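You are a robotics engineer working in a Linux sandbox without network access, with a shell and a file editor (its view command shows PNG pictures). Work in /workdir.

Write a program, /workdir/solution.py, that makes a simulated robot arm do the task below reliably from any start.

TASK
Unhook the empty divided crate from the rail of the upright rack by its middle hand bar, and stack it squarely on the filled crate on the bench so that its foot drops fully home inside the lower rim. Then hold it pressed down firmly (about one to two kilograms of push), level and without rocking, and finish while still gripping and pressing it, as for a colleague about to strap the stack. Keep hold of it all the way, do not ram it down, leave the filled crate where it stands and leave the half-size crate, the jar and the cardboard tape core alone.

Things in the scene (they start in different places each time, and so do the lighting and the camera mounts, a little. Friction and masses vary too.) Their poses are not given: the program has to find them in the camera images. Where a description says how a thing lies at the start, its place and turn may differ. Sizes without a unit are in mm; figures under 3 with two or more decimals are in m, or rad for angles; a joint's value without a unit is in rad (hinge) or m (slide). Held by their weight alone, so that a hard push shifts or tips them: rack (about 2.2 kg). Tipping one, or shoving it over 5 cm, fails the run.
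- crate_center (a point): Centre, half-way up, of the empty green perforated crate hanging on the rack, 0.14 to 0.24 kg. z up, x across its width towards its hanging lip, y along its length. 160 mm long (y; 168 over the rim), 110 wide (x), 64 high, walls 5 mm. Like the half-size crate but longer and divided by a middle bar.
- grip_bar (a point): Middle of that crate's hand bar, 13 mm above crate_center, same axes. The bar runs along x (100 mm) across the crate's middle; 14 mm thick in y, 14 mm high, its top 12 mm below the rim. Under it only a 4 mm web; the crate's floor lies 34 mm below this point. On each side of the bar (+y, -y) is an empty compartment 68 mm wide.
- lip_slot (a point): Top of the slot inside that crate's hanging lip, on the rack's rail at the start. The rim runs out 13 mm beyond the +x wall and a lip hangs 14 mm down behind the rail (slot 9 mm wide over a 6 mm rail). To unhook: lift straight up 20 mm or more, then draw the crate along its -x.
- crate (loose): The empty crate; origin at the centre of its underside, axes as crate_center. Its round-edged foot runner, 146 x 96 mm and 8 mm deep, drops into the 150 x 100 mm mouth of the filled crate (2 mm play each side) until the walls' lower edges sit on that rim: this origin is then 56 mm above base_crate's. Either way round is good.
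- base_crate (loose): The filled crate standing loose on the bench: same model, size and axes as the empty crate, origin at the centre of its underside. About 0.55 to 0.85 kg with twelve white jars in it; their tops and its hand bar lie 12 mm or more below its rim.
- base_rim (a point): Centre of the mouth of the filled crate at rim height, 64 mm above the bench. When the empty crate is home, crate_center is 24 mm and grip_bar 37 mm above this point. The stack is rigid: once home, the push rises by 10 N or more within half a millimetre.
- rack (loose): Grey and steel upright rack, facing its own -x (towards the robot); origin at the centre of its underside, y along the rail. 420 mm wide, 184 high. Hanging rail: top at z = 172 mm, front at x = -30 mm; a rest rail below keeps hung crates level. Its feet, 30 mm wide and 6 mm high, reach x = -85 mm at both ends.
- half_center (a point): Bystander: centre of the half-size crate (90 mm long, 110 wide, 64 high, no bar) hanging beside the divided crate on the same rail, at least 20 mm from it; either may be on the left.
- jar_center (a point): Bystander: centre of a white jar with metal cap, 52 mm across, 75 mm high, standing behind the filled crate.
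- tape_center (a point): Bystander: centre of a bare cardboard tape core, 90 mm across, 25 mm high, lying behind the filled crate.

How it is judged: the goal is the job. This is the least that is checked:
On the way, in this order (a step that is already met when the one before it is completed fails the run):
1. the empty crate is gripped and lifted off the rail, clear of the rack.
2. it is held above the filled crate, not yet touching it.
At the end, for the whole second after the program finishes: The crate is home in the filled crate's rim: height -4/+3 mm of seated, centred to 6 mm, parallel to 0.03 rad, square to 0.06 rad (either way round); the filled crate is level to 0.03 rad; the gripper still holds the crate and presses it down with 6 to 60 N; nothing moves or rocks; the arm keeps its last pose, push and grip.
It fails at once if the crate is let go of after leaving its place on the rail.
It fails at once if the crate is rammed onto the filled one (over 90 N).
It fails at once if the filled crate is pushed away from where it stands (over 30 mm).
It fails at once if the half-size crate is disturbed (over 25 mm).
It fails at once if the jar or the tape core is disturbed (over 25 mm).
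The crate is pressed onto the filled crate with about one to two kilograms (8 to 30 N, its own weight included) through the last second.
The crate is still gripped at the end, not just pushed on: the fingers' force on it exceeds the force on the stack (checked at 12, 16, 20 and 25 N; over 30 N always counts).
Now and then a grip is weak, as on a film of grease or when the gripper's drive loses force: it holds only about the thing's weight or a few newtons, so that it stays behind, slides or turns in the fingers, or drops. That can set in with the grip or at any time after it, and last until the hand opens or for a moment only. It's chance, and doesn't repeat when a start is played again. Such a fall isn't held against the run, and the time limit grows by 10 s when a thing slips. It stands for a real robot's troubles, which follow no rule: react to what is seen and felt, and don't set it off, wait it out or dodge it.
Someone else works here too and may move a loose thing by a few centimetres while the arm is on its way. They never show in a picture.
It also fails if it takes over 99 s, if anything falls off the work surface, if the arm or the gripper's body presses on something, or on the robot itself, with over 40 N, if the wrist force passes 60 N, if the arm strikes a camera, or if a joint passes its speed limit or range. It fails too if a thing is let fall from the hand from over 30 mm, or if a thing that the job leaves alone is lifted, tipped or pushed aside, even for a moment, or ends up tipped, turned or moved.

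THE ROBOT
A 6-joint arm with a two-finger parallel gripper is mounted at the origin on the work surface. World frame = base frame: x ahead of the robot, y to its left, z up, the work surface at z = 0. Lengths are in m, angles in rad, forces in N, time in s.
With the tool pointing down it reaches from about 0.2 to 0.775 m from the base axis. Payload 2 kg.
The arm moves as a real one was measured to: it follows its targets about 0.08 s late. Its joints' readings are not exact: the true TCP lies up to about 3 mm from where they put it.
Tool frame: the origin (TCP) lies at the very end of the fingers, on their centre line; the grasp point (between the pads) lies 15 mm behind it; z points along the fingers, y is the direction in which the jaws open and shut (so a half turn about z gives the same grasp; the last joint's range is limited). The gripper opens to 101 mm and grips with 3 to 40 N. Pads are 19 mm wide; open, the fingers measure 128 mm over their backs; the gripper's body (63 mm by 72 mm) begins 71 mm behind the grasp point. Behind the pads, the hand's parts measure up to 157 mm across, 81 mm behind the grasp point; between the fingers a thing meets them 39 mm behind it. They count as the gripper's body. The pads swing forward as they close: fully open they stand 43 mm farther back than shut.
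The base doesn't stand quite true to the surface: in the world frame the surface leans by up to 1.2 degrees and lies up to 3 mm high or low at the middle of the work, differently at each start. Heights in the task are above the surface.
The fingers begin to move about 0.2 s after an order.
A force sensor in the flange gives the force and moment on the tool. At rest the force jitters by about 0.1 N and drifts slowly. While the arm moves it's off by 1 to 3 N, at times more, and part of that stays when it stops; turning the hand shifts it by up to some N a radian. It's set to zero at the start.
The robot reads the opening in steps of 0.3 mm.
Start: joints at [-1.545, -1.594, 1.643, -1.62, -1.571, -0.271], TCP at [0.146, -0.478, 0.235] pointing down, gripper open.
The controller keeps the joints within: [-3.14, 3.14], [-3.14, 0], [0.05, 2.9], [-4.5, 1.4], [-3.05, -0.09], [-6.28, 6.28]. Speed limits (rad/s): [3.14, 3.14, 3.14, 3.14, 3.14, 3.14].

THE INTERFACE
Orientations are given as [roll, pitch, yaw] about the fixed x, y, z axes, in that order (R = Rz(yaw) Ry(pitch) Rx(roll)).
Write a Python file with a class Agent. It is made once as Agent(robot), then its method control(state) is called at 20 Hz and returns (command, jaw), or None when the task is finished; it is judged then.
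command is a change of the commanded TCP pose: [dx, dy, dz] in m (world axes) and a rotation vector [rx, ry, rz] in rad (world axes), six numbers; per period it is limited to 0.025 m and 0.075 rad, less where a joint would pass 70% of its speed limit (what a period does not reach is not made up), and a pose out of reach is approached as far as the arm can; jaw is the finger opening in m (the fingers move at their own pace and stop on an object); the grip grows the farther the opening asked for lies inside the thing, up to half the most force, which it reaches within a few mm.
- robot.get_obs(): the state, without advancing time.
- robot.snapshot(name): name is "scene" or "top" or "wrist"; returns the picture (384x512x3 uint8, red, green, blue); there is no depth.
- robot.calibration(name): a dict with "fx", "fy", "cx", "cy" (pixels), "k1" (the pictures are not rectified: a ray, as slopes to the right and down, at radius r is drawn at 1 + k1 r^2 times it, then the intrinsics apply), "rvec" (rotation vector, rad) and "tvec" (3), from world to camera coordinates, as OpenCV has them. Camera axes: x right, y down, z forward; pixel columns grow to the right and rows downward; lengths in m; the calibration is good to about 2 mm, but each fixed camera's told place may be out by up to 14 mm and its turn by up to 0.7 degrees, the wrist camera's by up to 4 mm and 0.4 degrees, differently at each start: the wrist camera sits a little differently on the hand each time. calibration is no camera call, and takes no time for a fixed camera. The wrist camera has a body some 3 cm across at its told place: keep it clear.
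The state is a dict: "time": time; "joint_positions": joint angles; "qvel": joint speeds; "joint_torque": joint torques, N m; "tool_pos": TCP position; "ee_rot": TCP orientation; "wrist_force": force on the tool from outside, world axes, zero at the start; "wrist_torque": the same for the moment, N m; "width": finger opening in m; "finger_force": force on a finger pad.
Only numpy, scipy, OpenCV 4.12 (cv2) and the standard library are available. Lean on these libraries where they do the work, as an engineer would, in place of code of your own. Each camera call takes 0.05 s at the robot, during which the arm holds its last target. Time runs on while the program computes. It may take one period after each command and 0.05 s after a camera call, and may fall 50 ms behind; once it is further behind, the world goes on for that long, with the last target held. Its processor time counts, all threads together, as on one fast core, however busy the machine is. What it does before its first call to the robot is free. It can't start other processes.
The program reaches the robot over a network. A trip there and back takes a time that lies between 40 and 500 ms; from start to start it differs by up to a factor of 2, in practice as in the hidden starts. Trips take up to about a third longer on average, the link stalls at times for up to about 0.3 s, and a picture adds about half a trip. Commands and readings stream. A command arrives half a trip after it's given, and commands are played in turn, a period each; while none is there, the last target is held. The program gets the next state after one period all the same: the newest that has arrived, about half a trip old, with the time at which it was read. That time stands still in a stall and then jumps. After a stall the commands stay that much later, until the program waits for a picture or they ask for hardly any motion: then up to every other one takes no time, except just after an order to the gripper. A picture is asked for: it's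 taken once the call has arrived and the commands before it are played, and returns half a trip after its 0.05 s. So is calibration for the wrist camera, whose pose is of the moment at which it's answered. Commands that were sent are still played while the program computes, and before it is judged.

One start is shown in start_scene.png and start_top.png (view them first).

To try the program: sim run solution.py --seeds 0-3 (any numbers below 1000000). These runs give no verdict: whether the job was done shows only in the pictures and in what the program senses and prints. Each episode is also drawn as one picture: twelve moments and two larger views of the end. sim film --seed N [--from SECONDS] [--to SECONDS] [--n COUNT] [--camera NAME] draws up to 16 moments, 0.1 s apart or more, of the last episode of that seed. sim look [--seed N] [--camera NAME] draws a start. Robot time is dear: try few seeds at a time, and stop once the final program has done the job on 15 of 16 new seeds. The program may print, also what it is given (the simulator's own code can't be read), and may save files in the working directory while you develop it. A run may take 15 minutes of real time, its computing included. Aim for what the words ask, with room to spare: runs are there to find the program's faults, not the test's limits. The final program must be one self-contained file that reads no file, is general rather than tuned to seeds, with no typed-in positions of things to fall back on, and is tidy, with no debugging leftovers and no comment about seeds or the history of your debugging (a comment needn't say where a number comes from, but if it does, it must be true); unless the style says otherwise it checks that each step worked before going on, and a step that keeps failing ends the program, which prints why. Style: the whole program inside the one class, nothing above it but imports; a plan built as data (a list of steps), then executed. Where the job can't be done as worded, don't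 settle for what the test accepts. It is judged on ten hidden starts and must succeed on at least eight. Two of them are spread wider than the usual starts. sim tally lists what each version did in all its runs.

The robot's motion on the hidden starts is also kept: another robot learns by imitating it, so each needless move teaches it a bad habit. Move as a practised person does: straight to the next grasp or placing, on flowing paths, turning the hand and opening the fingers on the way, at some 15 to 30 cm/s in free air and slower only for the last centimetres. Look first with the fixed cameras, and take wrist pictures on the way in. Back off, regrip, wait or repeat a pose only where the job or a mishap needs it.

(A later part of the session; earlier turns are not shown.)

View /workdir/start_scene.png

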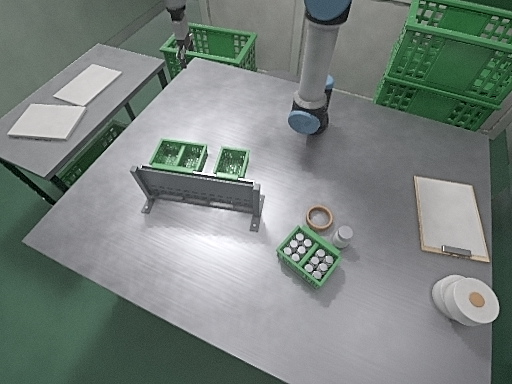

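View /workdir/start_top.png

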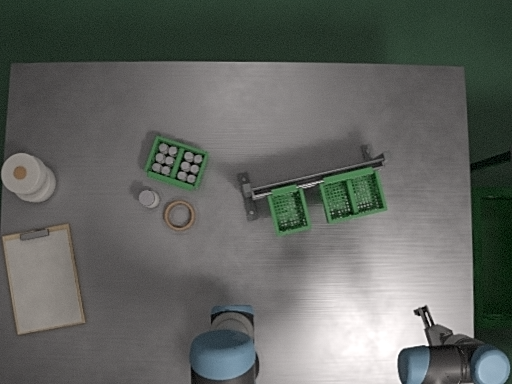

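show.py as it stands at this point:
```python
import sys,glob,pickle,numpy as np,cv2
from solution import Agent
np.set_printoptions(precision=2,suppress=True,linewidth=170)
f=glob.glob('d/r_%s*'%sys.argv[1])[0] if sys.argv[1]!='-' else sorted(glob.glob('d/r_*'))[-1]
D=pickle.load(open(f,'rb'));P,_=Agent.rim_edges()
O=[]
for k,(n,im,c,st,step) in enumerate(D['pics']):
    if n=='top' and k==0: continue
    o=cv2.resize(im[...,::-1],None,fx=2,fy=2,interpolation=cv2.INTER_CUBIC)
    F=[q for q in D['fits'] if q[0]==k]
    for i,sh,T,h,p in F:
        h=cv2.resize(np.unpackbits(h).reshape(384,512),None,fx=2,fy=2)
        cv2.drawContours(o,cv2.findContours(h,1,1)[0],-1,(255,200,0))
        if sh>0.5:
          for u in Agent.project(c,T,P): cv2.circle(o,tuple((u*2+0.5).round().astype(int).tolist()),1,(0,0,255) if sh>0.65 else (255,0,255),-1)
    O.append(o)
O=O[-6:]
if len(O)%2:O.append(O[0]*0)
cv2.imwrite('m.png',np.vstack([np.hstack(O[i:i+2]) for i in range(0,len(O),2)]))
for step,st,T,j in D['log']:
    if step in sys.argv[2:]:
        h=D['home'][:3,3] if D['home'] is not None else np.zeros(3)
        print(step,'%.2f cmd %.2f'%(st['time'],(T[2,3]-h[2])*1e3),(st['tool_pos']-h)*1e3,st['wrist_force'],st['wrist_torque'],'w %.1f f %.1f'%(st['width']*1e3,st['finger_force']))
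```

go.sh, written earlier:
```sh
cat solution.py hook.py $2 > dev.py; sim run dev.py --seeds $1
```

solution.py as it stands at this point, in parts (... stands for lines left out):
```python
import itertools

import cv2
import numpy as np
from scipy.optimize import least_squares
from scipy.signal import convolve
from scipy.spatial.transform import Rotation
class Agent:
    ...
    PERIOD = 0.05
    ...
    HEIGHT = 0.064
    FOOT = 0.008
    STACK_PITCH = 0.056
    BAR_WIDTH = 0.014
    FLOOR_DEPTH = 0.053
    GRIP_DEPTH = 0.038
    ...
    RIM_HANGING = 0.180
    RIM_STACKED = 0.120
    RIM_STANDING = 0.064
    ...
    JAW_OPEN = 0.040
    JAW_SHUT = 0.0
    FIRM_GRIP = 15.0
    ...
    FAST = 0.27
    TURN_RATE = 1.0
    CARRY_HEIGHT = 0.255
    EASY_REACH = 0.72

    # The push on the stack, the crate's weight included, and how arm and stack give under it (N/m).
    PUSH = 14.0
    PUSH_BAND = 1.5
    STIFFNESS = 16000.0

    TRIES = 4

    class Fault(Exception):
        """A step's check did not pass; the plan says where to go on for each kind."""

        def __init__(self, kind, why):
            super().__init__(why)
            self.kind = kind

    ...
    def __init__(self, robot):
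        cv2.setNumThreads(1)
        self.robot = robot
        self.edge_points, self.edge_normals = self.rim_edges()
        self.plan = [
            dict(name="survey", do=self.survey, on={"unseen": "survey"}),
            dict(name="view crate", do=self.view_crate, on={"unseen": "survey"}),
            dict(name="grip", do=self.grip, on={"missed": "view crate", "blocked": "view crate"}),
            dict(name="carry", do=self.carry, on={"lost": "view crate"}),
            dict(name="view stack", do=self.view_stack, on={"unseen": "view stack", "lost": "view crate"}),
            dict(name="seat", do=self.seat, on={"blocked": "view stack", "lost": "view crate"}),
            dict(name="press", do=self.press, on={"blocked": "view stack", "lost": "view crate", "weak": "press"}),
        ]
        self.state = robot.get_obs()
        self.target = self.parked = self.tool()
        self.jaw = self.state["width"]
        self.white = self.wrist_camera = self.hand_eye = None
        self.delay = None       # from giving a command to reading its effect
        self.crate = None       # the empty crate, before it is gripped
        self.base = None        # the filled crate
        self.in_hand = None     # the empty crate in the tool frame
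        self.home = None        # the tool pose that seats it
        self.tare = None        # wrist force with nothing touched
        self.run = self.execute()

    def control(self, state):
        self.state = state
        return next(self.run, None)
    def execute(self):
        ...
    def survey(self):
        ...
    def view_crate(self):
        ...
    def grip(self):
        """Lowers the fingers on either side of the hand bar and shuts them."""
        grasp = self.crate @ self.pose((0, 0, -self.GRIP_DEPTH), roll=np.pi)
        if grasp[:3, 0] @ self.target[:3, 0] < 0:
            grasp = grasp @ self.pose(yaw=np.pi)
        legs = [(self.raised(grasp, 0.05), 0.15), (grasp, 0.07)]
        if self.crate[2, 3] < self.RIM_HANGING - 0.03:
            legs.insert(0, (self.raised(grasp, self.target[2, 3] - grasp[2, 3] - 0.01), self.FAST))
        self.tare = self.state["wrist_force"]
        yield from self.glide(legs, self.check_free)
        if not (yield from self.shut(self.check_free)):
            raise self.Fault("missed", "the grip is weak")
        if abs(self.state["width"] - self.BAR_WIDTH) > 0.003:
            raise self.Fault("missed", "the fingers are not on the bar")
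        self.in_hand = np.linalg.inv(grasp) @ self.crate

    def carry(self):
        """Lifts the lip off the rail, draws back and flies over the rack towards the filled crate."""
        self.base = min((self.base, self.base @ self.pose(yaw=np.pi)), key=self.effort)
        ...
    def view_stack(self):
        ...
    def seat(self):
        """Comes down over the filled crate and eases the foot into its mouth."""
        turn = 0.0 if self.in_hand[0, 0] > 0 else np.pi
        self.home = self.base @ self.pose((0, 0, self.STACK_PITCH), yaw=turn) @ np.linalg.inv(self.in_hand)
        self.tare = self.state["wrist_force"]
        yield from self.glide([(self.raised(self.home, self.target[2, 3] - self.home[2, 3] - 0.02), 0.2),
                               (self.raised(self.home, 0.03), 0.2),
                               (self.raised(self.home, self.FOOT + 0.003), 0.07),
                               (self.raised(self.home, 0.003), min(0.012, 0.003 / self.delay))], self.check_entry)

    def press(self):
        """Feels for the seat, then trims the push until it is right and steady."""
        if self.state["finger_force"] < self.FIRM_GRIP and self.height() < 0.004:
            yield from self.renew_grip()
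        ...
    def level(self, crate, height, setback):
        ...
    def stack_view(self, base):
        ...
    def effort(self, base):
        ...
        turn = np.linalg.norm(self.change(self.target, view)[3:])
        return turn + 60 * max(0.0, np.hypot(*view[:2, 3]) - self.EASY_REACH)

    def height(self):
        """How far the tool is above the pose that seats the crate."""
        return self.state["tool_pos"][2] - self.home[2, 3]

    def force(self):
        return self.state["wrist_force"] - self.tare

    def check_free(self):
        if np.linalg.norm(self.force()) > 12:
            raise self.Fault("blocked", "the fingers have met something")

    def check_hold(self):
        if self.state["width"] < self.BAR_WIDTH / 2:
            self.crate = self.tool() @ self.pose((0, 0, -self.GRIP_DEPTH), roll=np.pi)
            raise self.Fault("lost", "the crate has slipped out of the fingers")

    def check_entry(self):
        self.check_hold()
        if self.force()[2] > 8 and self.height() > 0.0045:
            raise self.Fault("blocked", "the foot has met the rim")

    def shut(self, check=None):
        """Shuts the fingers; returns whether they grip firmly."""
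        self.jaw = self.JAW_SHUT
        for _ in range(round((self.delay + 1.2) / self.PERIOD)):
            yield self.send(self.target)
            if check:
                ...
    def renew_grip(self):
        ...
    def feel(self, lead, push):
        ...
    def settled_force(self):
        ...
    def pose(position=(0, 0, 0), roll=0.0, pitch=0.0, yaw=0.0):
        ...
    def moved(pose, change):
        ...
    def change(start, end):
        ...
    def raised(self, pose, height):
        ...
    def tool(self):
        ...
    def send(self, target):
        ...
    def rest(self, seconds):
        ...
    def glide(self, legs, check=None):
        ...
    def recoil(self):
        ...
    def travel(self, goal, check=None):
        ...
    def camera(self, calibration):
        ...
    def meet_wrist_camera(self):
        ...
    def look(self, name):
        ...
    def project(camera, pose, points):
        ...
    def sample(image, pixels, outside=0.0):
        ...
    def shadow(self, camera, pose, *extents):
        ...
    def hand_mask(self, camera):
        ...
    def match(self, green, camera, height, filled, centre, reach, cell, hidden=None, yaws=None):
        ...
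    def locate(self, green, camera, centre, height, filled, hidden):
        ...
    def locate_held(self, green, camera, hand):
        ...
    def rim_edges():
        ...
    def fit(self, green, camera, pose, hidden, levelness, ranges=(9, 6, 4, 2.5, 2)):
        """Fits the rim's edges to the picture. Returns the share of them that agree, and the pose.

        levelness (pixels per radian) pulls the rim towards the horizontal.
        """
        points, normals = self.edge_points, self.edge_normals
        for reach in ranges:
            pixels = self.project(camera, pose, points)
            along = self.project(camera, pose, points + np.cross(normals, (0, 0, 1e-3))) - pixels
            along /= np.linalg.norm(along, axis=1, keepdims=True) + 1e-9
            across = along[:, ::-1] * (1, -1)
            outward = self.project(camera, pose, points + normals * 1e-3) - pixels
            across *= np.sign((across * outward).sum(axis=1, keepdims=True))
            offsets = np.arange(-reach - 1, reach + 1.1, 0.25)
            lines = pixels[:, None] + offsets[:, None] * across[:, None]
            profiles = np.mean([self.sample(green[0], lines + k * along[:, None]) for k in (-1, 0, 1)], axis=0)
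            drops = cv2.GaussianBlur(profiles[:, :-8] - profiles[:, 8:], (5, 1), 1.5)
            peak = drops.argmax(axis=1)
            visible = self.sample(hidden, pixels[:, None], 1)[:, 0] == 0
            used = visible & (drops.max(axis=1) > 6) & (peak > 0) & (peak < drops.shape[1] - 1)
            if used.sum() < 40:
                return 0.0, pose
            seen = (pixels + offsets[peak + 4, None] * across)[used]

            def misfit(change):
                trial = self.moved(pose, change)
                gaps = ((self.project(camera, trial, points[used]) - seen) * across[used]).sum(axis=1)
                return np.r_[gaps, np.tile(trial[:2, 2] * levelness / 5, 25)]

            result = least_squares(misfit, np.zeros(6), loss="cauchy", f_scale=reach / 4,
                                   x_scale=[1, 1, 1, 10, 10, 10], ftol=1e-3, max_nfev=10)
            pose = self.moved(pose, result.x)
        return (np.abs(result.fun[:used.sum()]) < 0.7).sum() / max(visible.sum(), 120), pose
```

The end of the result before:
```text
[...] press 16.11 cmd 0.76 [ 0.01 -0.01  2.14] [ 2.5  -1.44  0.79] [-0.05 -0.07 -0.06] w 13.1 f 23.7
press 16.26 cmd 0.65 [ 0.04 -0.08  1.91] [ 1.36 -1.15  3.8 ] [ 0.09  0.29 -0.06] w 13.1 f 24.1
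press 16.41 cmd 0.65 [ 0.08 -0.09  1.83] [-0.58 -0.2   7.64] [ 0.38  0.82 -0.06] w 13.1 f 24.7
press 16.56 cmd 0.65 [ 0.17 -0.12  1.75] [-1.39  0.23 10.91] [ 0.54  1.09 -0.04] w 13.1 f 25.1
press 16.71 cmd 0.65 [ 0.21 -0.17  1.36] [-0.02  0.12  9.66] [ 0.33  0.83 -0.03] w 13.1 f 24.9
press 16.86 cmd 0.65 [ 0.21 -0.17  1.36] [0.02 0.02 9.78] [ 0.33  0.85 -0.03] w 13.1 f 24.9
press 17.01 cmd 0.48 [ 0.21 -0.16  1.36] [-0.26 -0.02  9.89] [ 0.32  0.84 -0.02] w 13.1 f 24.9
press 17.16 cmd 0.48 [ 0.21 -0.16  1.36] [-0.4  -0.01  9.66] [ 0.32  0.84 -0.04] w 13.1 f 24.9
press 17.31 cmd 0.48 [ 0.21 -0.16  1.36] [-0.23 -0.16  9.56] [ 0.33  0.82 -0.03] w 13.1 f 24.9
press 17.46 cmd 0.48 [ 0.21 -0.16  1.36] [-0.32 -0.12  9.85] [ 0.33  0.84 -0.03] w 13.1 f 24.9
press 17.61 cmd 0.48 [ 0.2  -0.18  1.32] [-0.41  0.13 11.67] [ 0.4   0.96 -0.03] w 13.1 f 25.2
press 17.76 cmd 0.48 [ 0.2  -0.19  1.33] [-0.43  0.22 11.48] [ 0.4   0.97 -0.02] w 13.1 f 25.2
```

```bash
cd /workdir; python3 - <<'E'
s=open('solution.py').read()
s=s.replace("offsets[peak + 4, None] * across","(offsets[peak + 4, None] + self.EDGE_BIAS) * across")
s=s.replace("    TRIES = 4\n","    # Green edges show this many pixels inside their true place.\n    EDGE_BIAS = 0.2\n\n    TRIES = 4\n")
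open('solution.py','w').write(s)
E
cat > off.py <<'E'
import glob,pickle,numpy as np
from solution import Agent
from scipy.spatial.transform import Rotation as R
np.set_printoptions(precision=2,suppress=True,linewidth=170)
A=Agent.__new__(Agent);A.edge_points,A.edge_normals=A.rim_edges()
def G(im,w):
    p=im.astype(np.float32)/w;return (p[...,1]-(p[...,0]+p[...,2])/2,None)
for f in sorted(glob.glob('d/r_*')):
    D=pickle.load(open(f,'rb'))
    if D['home'] is None: continue
    k=[i for i,p in enumerate(D['pics']) if p[4]=='view stack'][-1];F=[q for q in D['fits'] if q[0]==k];e=[q for q in D['fits'] if q[0]==len(D['pics'])-2][0]
    b=max(F[-2:],key=lambda q:q[1]);out=[]
    for bias in(0,.15,.3):
        A.EDGE_BIAS=bias
        def rf(q,l):
            p=D['pics'][q[0]];return A.fit(G(p[1],D['white']),p[2],q[2],np.unpackbits(q[3]).reshape(384,512),l,(2.5,2,2))
        sb,B=rf(b,60);se,E=rf(e,0);T=np.linalg.inv(B)@E;a=R.from_matrix(T[:3,:3]).as_euler('xyz',True)
        out.append(np.r_[sb,se,T[:3,3]*1e3,a[:2]])
    print(f[4:-4],*out)
    L=[l[1] for l in D['log'] if l[0] in('seat','press')];h=np.array([l['tool_pos'][2]-D['home'][2,3] for l in L]);Fz=np.array([l['wrist_force'] for l in L])
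    print('     tare',Fz[0],np.median(Fz[(h>.0095)&(h<.016)],0),np.median(Fz[(h>.004)&(h<.008)],0))
E
python3 off.py
```

```text
2139860_4848 [ 0.82  0.54  0.13 -0.81 56.94  0.51  0.06] [ 0.8   0.55  0.35 -0.38 56.67  0.21  0.25] [ 0.73  0.53  0.57 -0.04 56.07  0.02  0.3 ]
     tare [-0.44  0.58 -1.78] [ 0.18  0.44 -2.02] [ 0.41  0.45 -2.02]
2141395_5669 [ 0.85  0.64 -0.3   0.07 58.08 -0.23  0.5 ] [ 0.85  0.67 -0.24  0.07 58.02 -0.19  0.48] [ 0.82  0.62  0.02  0.1  58.01 -0.14  0.31]
     tare [-0.53 -6.23 -1.37] [-1.69 -8.11 -1.36] [-1.87 -7.92 -1.16]
2141604_6459 [ 0.83  0.71  0.23 -0.13 57.26  0.01  0.12] [ 0.84  0.73  0.44 -0.4  57.26  0.18  0.37] [ 0.76  0.73  0.54 -0.58 57.28  0.31  0.54]
     tare [ 3.92  0.27 -2.58] [ 2.89 -1.23 -0.94] [ 2.69 -1.51 -1.18]
2141606_6463 [ 0.88  0.64  0.35 -0.   57.    0.04  0.56] [ 0.88  0.65  0.64 -0.08 56.86  0.11  0.83] [ 0.82  0.67  0.88 -0.17 56.66  0.13  1.08]
     tare [-2.39 -1.04 -1.52] [-2.03 -0.29 -1.96] [-2.36 -0.13 -1.4 ]
```

```bash
cd /workdir; python3 - <<'E'
s=open('solution.py').read()
def rep(a,b):
    global s
    assert a in s,a
    s=s.replace(a,b)
rep("(offsets[peak + 4, None] + self.EDGE_BIAS) * across","offsets[peak + 4, None] * across")
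rep("    # Green edges show this many pixels inside their true place.\n    EDGE_BIAS = 0.2\n\n","")
rep("    STIFFNESS = 16000.0\n","    STIFFNESS = 16000.0\n\n    # Stopped higher than this above the measured seat, the foot is not in the mouth.\n    NOT_HOME = 0.005\n")
rep("0.0045","self.NOT_HOME")
rep("""        self.run = self.execute()

    def control(self, state):
        self.state = state
""","""        self.forces = collections.deque([self.state["wrist_force"]], maxlen=3)
        self.run = self.execute()

    def control(self, state):
        self.state = state
        self.forces.append(state["wrist_force"])
""")
rep("import itertools","import collections\nimport itertools")
rep("""    def force(self):
        return self.state["wrist_force"] - self.tare
""","""    def force(self):
        \"\"\"The force of a contact, without single jolts.\"\"\"
        return np.median(self.forces, axis=0) - self.tare
""")
rep("""        yield from self.glide(legs, self.check_free)
        if not (yield from self.shut(self.check_free)):
""","""
        def watch():
            self.check_free()
            if self.target[2, 3] - grasp[2, 3] < 0.004:
                self.jaw = self.JAW_SHUT

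        yield from self.glide(legs, watch)
        if not (yield from self.shut(self.check_free)):
""")
rep("""        if np.linalg.norm(self.force()) > 12:""","""        if self.force()[2] > 10:""")
rep("""        self.tare = self.state["wrist_force"]
        yield from self.glide([(self.raised(self.home, self.t""","""        self.tare = self.state["wrist_force"]
        free = []

        def watch():
            self.check_hold()
            if self.height() > self.NOT_HOME and self.force()[2] > 8:
                raise self.Fault("blocked", "the foot has met the rim")
            if 0.003 < self.height() - self.FOOT < 0.012 and self.force()[2] < 4:
                free.append(self.state["wrist_force"])

        yield from self.glide([(self.raised(self.home, self.t""")
rep("""self.FOOT + 0.003), 0.07),
                               (self.raised(self.home, 0.003), min(0.012, 0.003 / self.delay))], self.check_entry)
""","""self.FOOT + 0.004), 0.07),
                               (self.raised(self.home, 0.003), 0.003 / self.delay)], watch)
        if free:
            self.tare = np.median(free, axis=0)
""")
rep("""    def check_entry(self):
        self.check_hold()
        if self.force()[2] > 8 and self.height() > self.NOT_HOME:
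            raise self.Fault("blocked", "the foot has met the rim")

""","")
open('solution.py','w').write(s)
E
sh go.sh 3,5,7,8,9,10,11,12 | grep -v -e drawn -e printed: -e 'end F'
```

```text
seed 3: ran (17.66 s, 0.27 s of it while the program computed)
  peaks (forces smoothed over 0.04 s; joint_speed as a share of its limit): {'wrist_N': 11.87, 'joint_speed': 0.2}
      survey 0.0-0.2 ([420.0, -432.0, 180.0, 0.0, 0.0, -2.0], [660.0, 84.0, 64.0, 0.0, 0.0, 26.0], 0.37)
      view crate 0.2-3.0 [413.66, -421.88, 173.21, 0.12, -1.26, -1.26]
      grip 3.0-5.2 (0.013348, 18.5)
      carry 5.2-8.5 
      view stack 8.5-9.2 ([-0.03, 0.26, -37.94, -179.96, -0.18, -0.06], [659.33, 94.06, 68.55, -0.22, -0.66, 25.19])
      seat 9.2-12.1 
      press 12.1-15.1 ('dz', 0.73, 'F', [-4.6, -0.9, 13.0], 'M', [-0.15, 1.32, 0.01], 0.013348, 19.4)
    The crate is home and pressed down.
      shares [0.79, 0.57, 0.71, 0.97, 0.62] 2142427_9956
      end in hand 0.78 [-0.31, 0.23, -37.9, -179.99, 0.4, -0.05] rel base [-0.25, -0.09, 56.68, -0.09, -0.65, -0.01]
seed 5: ran (16.44 s, 0.27 s of it while the program computed)
  peaks (forces smoothed over 0.04 s; joint_speed as a share of its limit): {'wrist_N': 11.43, 'joint_speed': 0.21}
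      survey 0.0-0.1 ([408.0, -360.0, 180.0, 0.0, 0.0, -18.0], [652.0, 120.0, 64.0, 0.0, 0.0, -30.0], 0.35)
      view crate 0.1-2.7 [406.35, -370.76, 169.12, 0.89, 0.52, -20.56]
      grip 2.7-4.9 (0.013348, 18.1)
      carry 4.9-8.4 
      view stack 8.4-9.0 ([-0.57, 1.67, -37.39, 179.8, 0.16, 0.11], [653.25, 120.94, 65.03, 0.41, -0.43, -28.06])
      seat 9.0-11.9 
      press 11.9-14.0 ('dz', 1.27, 'F', [-4.0, -1.2, 12.9], 'M', [-0.23, 1.31, 0.08], 0.013348, 19.3)
    The crate is home and pressed down.
      shares [0.83, 0.53, 0.65, 0.84, 0.55] 2142426_9958
      end in hand 0.62 [-0.49, 1.78, -37.44, 179.97, -0.23, 0.02] rel base [0.28, -0.07, 57.32, 0.21, 0.31, 0.09]
seed 7: ran (18.92 s, 0.27 s of it while the program computed)
  peaks (forces smoothed over 0.04 s; joint_speed as a share of its limit): {'wrist_N': 11.44, 'joint_speed': 0.34}
      survey 0.0-0.1 ([436.0, -404.0, 180.0, 0.0, 0.0, -2.0], [560.0, 352.0, 64.0, 0.0, 0.0, -90.0], 0.35)
      view crate 0.1-3.0 [426.39, -407.58, 173.46, 0.79, -0.34, -3.39]
      grip 3.0-5.1 (0.013348, 18.2)
      carry 5.1-9.8 
      view stack 9.8-10.4 ([0.25, -0.48, -37.66, -179.65, 0.27, -0.05], [563.02, 356.1, 74.93, -0.09, 0.05, -88.75])
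      seat 10.4-13.2 
      press 13.2-16.5 ('dz', 1.25, 'F', [-3.6, -1.9, 12.5], 'M', [-0.31, 0.73, -0.0], 0.013348, 19.6)
    The crate is home and pressed down.
      shares [0.76, 0.54, 0.68, 0.87, 0.59] 2142426_9961
      end in hand 0.62 [0.36, 0.04, -37.81, -178.73, -0.51, -0.04] rel base [0.04, -0.33, 57.4, 1.03, 0.82, -0.01]
seed 8: ran (19.58 s, 0.28 s of it while the program computed)
  peaks (forces smoothed over 0.04 s; joint_speed as a share of its limit): {'wrist_N': 11.53, 'joint_speed': 0.25}
      survey 0.0-0.2 ([488.0, 92.0, 180.0, 0.0, 0.0, -18.0], [580.0, -196.0, 64.0, 0.0, 0.0, -22.0], 0.44)
      view crate 0.2-4.8 [480.38, 101.76, 177.56, -0.22, 0.23, -17.59]
      grip 4.8-7.1 (0.013348, 18.5)
      carry 7.1-9.6 
      view stack 9.6-10.5 ([0.24, -0.55, -32.32, -179.95, -0.89, 0.22], [575.93, -188.89, 65.88, 0.23, -0.48, -21.1])
      seat 10.5-13.6 
      press 13.6-16.5 ('dz', 0.88, 'F', [-2.2, 2.0, 13.0], 'M', [0.46, 0.77, -0.09], 0.013064000000000001, 22.9)
    The crate is home and pressed down.
      shares [0.66, 0.45, 0.66, 0.79, 0.59] 2142426_9960
      end in hand 0.61 [0.23, -0.84, -32.12, 179.37, -1.53, 0.34] rel base [0.36, 0.32, 56.69, -0.7, 0.54, -0.12]
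seed 9: ran (17.28 s, 0.27 s of it while the program computed)
  peaks (forces smoothed over 0.04 s; joint_speed as a share of its limit): {'wrist_N': 14.17, 'joint_speed': 0.22}
      survey 0.0-0.2 ([540.0, 8.0, 180.0, 0.0, 0.0, -2.0], [588.0, 240.0, 64.0, 0.0, 0.0, 10.0], 0.4)
      view crate 0.2-4.3 [518.47, -0.98, 177.35, -0.35, 0.1, -2.58]
      grip 4.3-6.5 (0.013348, 18.6)
      carry 6.5-8.8 
      view stack 8.8-9.5 ([-0.57, 2.23, -37.58, 179.88, -0.16, 0.04], [572.51, 233.88, 63.42, -0.03, -0.44, 11.46])
      seat 9.5-12.5 
      press 12.5-14.5 ('dz', 0.75, 'F', [-5.3, -1.0, 15.2], 'M', [-0.39, 1.65, -0.05], 0.013348, 20.0)
    The crate is home and pressed down.
      shares [0.68, 0.47, 0.72, 0.77, 0.58] 2142599_10589
      end in hand 0.65 [-0.58, 2.15, -37.61, 179.57, -0.48, 0.04] rel base [0.21, 0.13, 56.79, -0.32, 0.24, 0.01]
seed 10: ran (19.67 s, 0.28 s of it while the program computed)
  peaks (forces smoothed over 0.04 s; joint_speed as a share of its limit): {'wrist_N': 11.51, 'joint_speed': 0.3}
      survey 0.0-0.2 ([436.0, 240.0, 180.0, 0.0, 0.0, 6.0], [636.0, -320.0, 64.0, 0.0, 0.0, 74.0], 0.38)
      view crate 0.2-4.8 [426.35, 237.32, 180.03, 0.3, 0.63, 5.53]
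      grip 4.8-6.9 (0.013348, 17.9)
      carry 6.9-10.3 
      view stack 10.3-11.0 ([-0.33, -1.73, -37.62, -179.3, 0.02, 0.16], [640.4, -329.96, 61.66, -0.09, 0.14, -104.39])
      seat 11.0-14.0 
      press 14.0-17.0 ('dz', 0.87, 'F', [-2.8, 2.3, 12.8], 'M', [0.68, 1.09, -0.04], 0.013348, 19.5)
    The crate is home and pressed down.
      shares [0.67, 0.49, 0.74, 0.77, 0.58] 2142605_10613
      end in hand 0.67 [-0.58, -1.5, -37.17, -178.84, 0.91, 0.36] rel base [-0.3, -0.14, 56.42, 0.54, -0.93, -0.18]
seed 11: ran (20.92 s, 0.28 s of it while the program computed)
  peaks (forces smoothed over 0.04 s; joint_speed as a share of its limit): {'wrist_N': 11.43, 'joint_speed': 0.41}
      survey 0.0-0.2 ([508.0, 268.0, 180.0, 0.0, 0.0, -34.0], [692.0, -72.0, 64.0, 0.0, 0.0, 42.0], 0.38)
      view crate 0.2-5.0 [517.01, 271.71, 171.72, 0.08, -0.48, -35.06]
      grip 5.0-7.3 (0.013348, 18.0)
      carry 7.3-10.4 
      view stack 10.4-11.1 ([-0.68, 1.38, -37.68, 179.09, 0.32, -0.04], [713.33, -74.07, 63.31, -0.66, -0.23, 40.38])
      seat 11.1-14.2 
      press 14.2-18.2 ('dz', 1.56, 'F', [-3.6, 1.2, 12.8], 'M', [0.08, 0.97, -0.04], 0.013348, 20.2)
    The crate is home and pressed down.
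      shares [0.62, 0.47, 0.55, 0.62, 0.71] 2142612_10616
      end in hand 0.62 [-0.66, 1.58, -37.83, 178.78, 0.25, 0.15] rel base [0.07, -0.29, 57.71, -0.42, 0.02, -0.18]
seed 12: ran (19.41 s, 0.29 s of it while the program computed)
  peaks (forces smoothed over 0.04 s; joint_speed as a share of its limit): {'wrist_N': 11.09, 'joint_speed': 0.41}
      survey 0.0-0.2 ([532.0, -328.0, 180.0, 0.0, 0.0, -18.0], [540.0, 108.0, 64.0, 0.0, 0.0, 74.0], 0.43)
      view crate 0.2-3.7 [528.14, -341.29, 184.43, -0.27, -0.92, -19.15]
      grip 3.7-6.0 (0.013348, 18.9)
      carry 6.0-9.3 
      view stack 9.3-10.2 ([-0.15, 0.0, -38.25, 179.89, 0.05, -0.04], [536.2, 89.8, 67.31, 0.27, 0.47, -106.78])
      seat 10.2-13.4 
      press 13.4-16.4 ('dz', 1.82, 'F', [-4.0, 1.5, 13.4], 'M', [0.22, 1.05, 0.02], 0.013348, 19.8)
    The crate is home and pressed down.
      shares [0.66, 0.46, 0.66, 0.78, 0.57] 2142649_10849
      end in hand 0.65 [-0.46, 0.45, -38.31, -179.27, 1.08, 0.05] rel base [-0.54, -0.4, 57.88, 0.91, -1.01, -0.08]
8 run
```

```bash
cd /workdir; cat > off.py <<'E'
import glob,pickle,numpy as np,sys
from solution import Agent
from scipy.spatial.transform import Rotation as R
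np.set_printoptions(precision=2,suppress=True,linewidth=190,floatmode='fixed',sign='+')
rows=[];E=[]
for f in sorted(glob.glob('d/r_*'))[int(sys.argv[1]) if sys.argv[1:] else 0:]:
    D=pickle.load(open(f,'rb'))
    if D['home'] is None or D['log'][-1][0]!='press': continue
    def fits(step):
        k=[i for i,p in enumerate(D['pics']) if p[4]==step and p[0]=='wrist'][-1];return [q for q in D['fits'] if q[0]==k]
    b=max(fits('view stack')[-2:],key=lambda q:q[1])[2];e=fits('end')[0][2];c=max(fits('view crate'),key=lambda q:q[1])[2]
    L=[l[1] for l in D['log'] if l[0] in('seat','press')];h=np.array([l['tool_pos'][2]-D['home'][2,3] for l in L]);W=np.array([np.r_[l['wrist_force'],l['wrist_torque']] for l in L])
    w=W[-4:].mean(0)-np.median(W[(h>.008)&(h<.016)],0);Rb=e[:3,:3];F=Rb.T@w[:3];M=Rb.T@w[3:]
    rows.append((F,M));Lv=0.27
    cop=np.array([-(M[1]+Lv*F[0]),M[0]-Lv*F[1]])/F[2]*1e3
    n=lambda T:np.degrees(Rb[:2,:2].T@T[:2,2])
    d=b[:2,3]-c[:2,3];
    E.append(np.r_[n(b)-n(e),n(c)-n(e),-n(e)])
    print(f[4:-4],'F',F,'cop',cop,'end',n(e),'base',n(b),'hang',n(c),'dz+slope',np.array([(c[2,3]-b[2,3]-d@e[:2,2])*1e3,(c[2,3]-b[2,3]-d@c[:2,2])*1e3,(c[2,3]-b[2,3]-d@b[:2,2])*1e3]))
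F,M=map(np.array,zip(*rows));print('L',np.linalg.lstsq(np.r_[-F[:,0],F[:,1]][:,None],np.r_[M[:,1],M[:,0]])[0]);print(np.mean(E,0),np.std(E,0))
E
python3 off.py; python3 show.py 2142426_9961 press | awk 'NR%2'
```

View /workdir/m.png

```text
2139860_4848 F [ -4.02  -1.68 +12.19] cop [-18.05 -23.46] end [-0.46 -0.66] base [-0.55 -0.27] hang [+0.05 -0.52] dz+slope [+117.15 +114.73 +119.04]
2141395_5669 F [ -2.42  +1.86 +12.32] cop [-22.34  +0.14] end [+0.84 +0.62] base [+0.42 +0.37] hang [-0.43 +0.65] dz+slope [+105.99 +122.43 +112.26]
2141604_6459 F [ -3.68  +0.37 +12.23] cop [-11.05  -2.39] end [+0.30 -0.09] base [+0.15 -0.02] hang [+0.43 -0.24] dz+slope [+110.49 +108.61 +111.89]
2141606_6463 F [ -2.69  -0.22 +12.78] cop [-29.28 -16.18] end [+0.68 -0.30] base [+0.14 -0.26] hang [+0.39 +0.30] dz+slope [+109.01 +114.33 +112.50]
2142426_9958 F [ -2.93  -2.69 +12.49] cop [-19.14  +1.75] end [-0.12 -0.61] base [-0.43 -0.41] hang [+0.63 -0.81] dz+slope [+109.95 +112.02 +107.90]
2142426_9960 F [ -2.85  +1.02 +13.05] cop [-3.62 -8.61] end [+0.05 +0.47] base [-0.48 -0.23] hang [+0.21 +0.23] dz+slope [+113.43 +111.92 +112.38]
2142426_9961 F [ +1.76  -3.22 +12.40] cop [-15.34  +7.59] end [+0.87 -0.94] base [+0.05 +0.09] hang [+0.76 -0.40] dz+slope [+112.63 +109.65  +98.93]
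2142427_9956 F [ -3.93  +1.17 +12.76] cop [-11.05  +6.94] end [-1.31 +0.30] base [-0.66 +0.22] hang [-1.19 +0.45] dz+slope [+112.82 +110.95 +108.35]
2142599_10589 F [ -4.83  -0.01 +15.34] cop [-25.02  -1.54] end [-0.21 +0.35] base [-0.44 +0.03] hang [+0.18 +0.32] dz+slope [+112.95 +112.40 +114.59]
2142605_10613 F [ -1.46  -3.31 +12.88] cop [ -0.15 -27.14] end [-0.79 -0.45] base [+0.14 +0.09] hang [+0.06 +0.70] dz+slope [+127.97 +113.56 +116.61]
2142612_10616 F [ -2.15  +2.77 +13.02] cop [-8.44 -3.28] end [-0.22 +1.07] base [-0.23 +0.66] hang [-0.20 +0.44] dz+slope [+115.45 +111.16 +112.60]
2142649_10849 F [ +0.18  -3.73 +13.02] cop [-1.77 -9.99] end [-0.53 -1.17] base [+0.47 -0.26] hang [-0.31 -0.91] dz+slope [+110.87 +113.04 +120.01]
L [+0.32]
[-0.05 +0.12 +0.12 +0.14 +0.07 +0.12] [+0.57 +0.50 +0.53 +0.44 +0.64 +0.66]
press 13.17 cmd 2.86 [-0.09 -0.03  4.19] [ 0.13 -0.35 -0.52] [-0.01 -0.03 -0.  ] w 13.3 f 17.4
press 13.27 cmd 2.57 [-0.1  -0.04  3.46] [ 0.25 -0.82 -1.02] [-0.   -0.04  0.  ] w 13.3 f 17.4
press 13.37 cmd 2.29 [-0.06 -0.02  3.09] [-0.07 -1.11  0.25] [-0.03 -0.01 -0.01] w 13.3 f 17.5
press 13.47 cmd 2.00 [-0.03 -0.01  2.98] [-0.1  -0.94  0.36] [-0.04  0.   -0.01] w 13.3 f 17.6
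press 13.57 cmd 1.71 [-0.01 -0.    2.91] [ 0.07 -1.01  0.65] [-0.03 -0.01 -0.01] w 13.3 f 17.6
press 13.67 cmd 1.43 [0.01 0.01 2.68] [-0.22 -1.04  1.1 ] [-0.02 -0.    0.  ] w 13.3 f 17.7
press 13.77 cmd 1.14 [0.05 0.02 2.46] [-0.5  -1.18  1.77] [-0.02  0.01  0.01] w 13.3 f 17.8
press 13.87 cmd 1.14 [0.07 0.04 2.24] [-0.5  -1.13  2.12] [-0.05  0.01 -0.01] w 13.3 f 18.0
press 13.97 cmd 1.14 [0.1  0.05 2.01] [-0.62 -1.3   2.54] [-0.03  0.05  0.01] w 13.3 f 18.1
press 14.07 cmd 1.14 [0.14 0.07 1.8 ] [-0.84 -1.07  3.11] [-0.02  0.05  0.01] w 13.3 f 18.3
press 14.17 cmd 1.14 [0.16 0.09 1.59] [-1.11 -1.66  3.83] [-0.01  0.09 -0.  ] w 13.3 f 18.5
press 14.27 cmd 1.14 [0.17 0.1  1.55] [-1.41 -1.3   3.57] [-0.04  0.11 -0.  ] w 13.3 f 18.5
press 14.37 cmd 0.59 [0.16 0.1  1.54] [-1.43 -1.38  3.5 ] [-0.01  0.11 -0.  ] w 13.3 f 18.5
press 14.47 cmd 0.59 [0.17 0.1  1.55] [-1.31 -1.47  3.9 ] [-0.03  0.12 -0.  ] w 13.3 f 18.5
press 14.57 cmd 0.59 [0.17 0.1  1.56] [-1.26 -1.58  3.83] [-0.04  0.13 -0.01] w 13.3 f 18.5
press 14.67 cmd 0.59 [0.17 0.1  1.56] [-1.36 -1.35  3.8 ] [-0.03  0.11  0.  ] w 13.3 f 18.5
press 14.77 cmd 0.59 [0.19 0.1  1.33] [-2.55 -2.28  8.22] [-0.25  0.54  0.  ] w 13.3 f 19.2
press 14.87 cmd 0.59 [0.21 0.1  1.34] [-2.98 -2.36  8.1 ] [-0.28  0.59 -0.01] w 13.3 f 19.2
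press 14.97 cmd 0.59 [0.21 0.1  1.34] [-2.82 -2.39  7.8 ] [-0.27  0.6   0.  ] w 13.3 f 19.2
press 15.07 cmd 0.59 [0.21 0.11 1.35] [-2.72 -2.28  7.66] [-0.26  0.58  0.01] w 13.3 f 19.2
press 15.17 cmd 0.29 [0.21 0.11 1.35] [-2.77 -2.28  7.82] [-0.27  0.59 -0.01] w 13.3 f 19.2
press 15.27 cmd 0.29 [0.21 0.1  1.35] [-2.95 -2.55  7.64] [-0.28  0.6  -0.01] w 13.3 f 19.2
press 15.37 cmd 0.29 [0.21 0.11 1.35] [-2.72 -2.3   7.93] [-0.27  0.59 -0.  ] w 13.3 f 19.2
press 15.47 cmd 0.29 [0.22 0.1  1.33] [-2.43 -2.16  7.91] [-0.24  0.48  0.01] w 13.3 f 19.2
press 15.57 cmd 0.29 [0.26 0.11 1.27] [-3.19 -2.43 10.52] [-0.34  0.71 -0.  ] w 13.3 f 19.5
press 15.67 cmd 0.29 [0.26 0.11 1.29] [-3.11 -2.51 10.01] [-0.32  0.69  0.  ] w 13.3 f 19.4
press 15.77 cmd 0.29 [0.26 0.11 1.28] [-3.27 -2.6  10.12] [-0.32  0.69  0.  ] w 13.3 f 19.4
press 15.87 cmd 0.14 [0.26 0.11 1.28] [-3.49 -2.49 10.2 ] [-0.32  0.7   0.01] w 13.3 f 19.4
press 15.97 cmd 0.14 [0.26 0.11 1.28] [-3.32 -2.54 10.07] [-0.32  0.69  0.  ] w 13.3 f 19.4
press 16.07 cmd 0.14 [0.26 0.11 1.28] [-3.22 -2.43 10.13] [-0.31  0.69 -0.01] w 13.3 f 19.4
press 16.17 cmd 0.14 [0.26 0.11 1.28] [-3.44 -2.38 10.3 ] [-0.31  0.69  0.  ] w 13.3 f 19.4
press 16.27 cmd 0.14 [0.25 0.1  1.24] [-3.4  -2.45 10.97] [-0.35  0.76 -0.01] w 13.3 f 19.6
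press 16.37 cmd 0.14 [0.25 0.11 1.25] [-3.2  -2.35 11.11] [-0.32  0.74  0.  ] w 13.3 f 19.6
press 16.47 cmd 0.14 [0.25 0.1  1.25] [-3.28 -2.4  11.09] [-0.31  0.73 -0.  ] w 13.3 f 19.6
```

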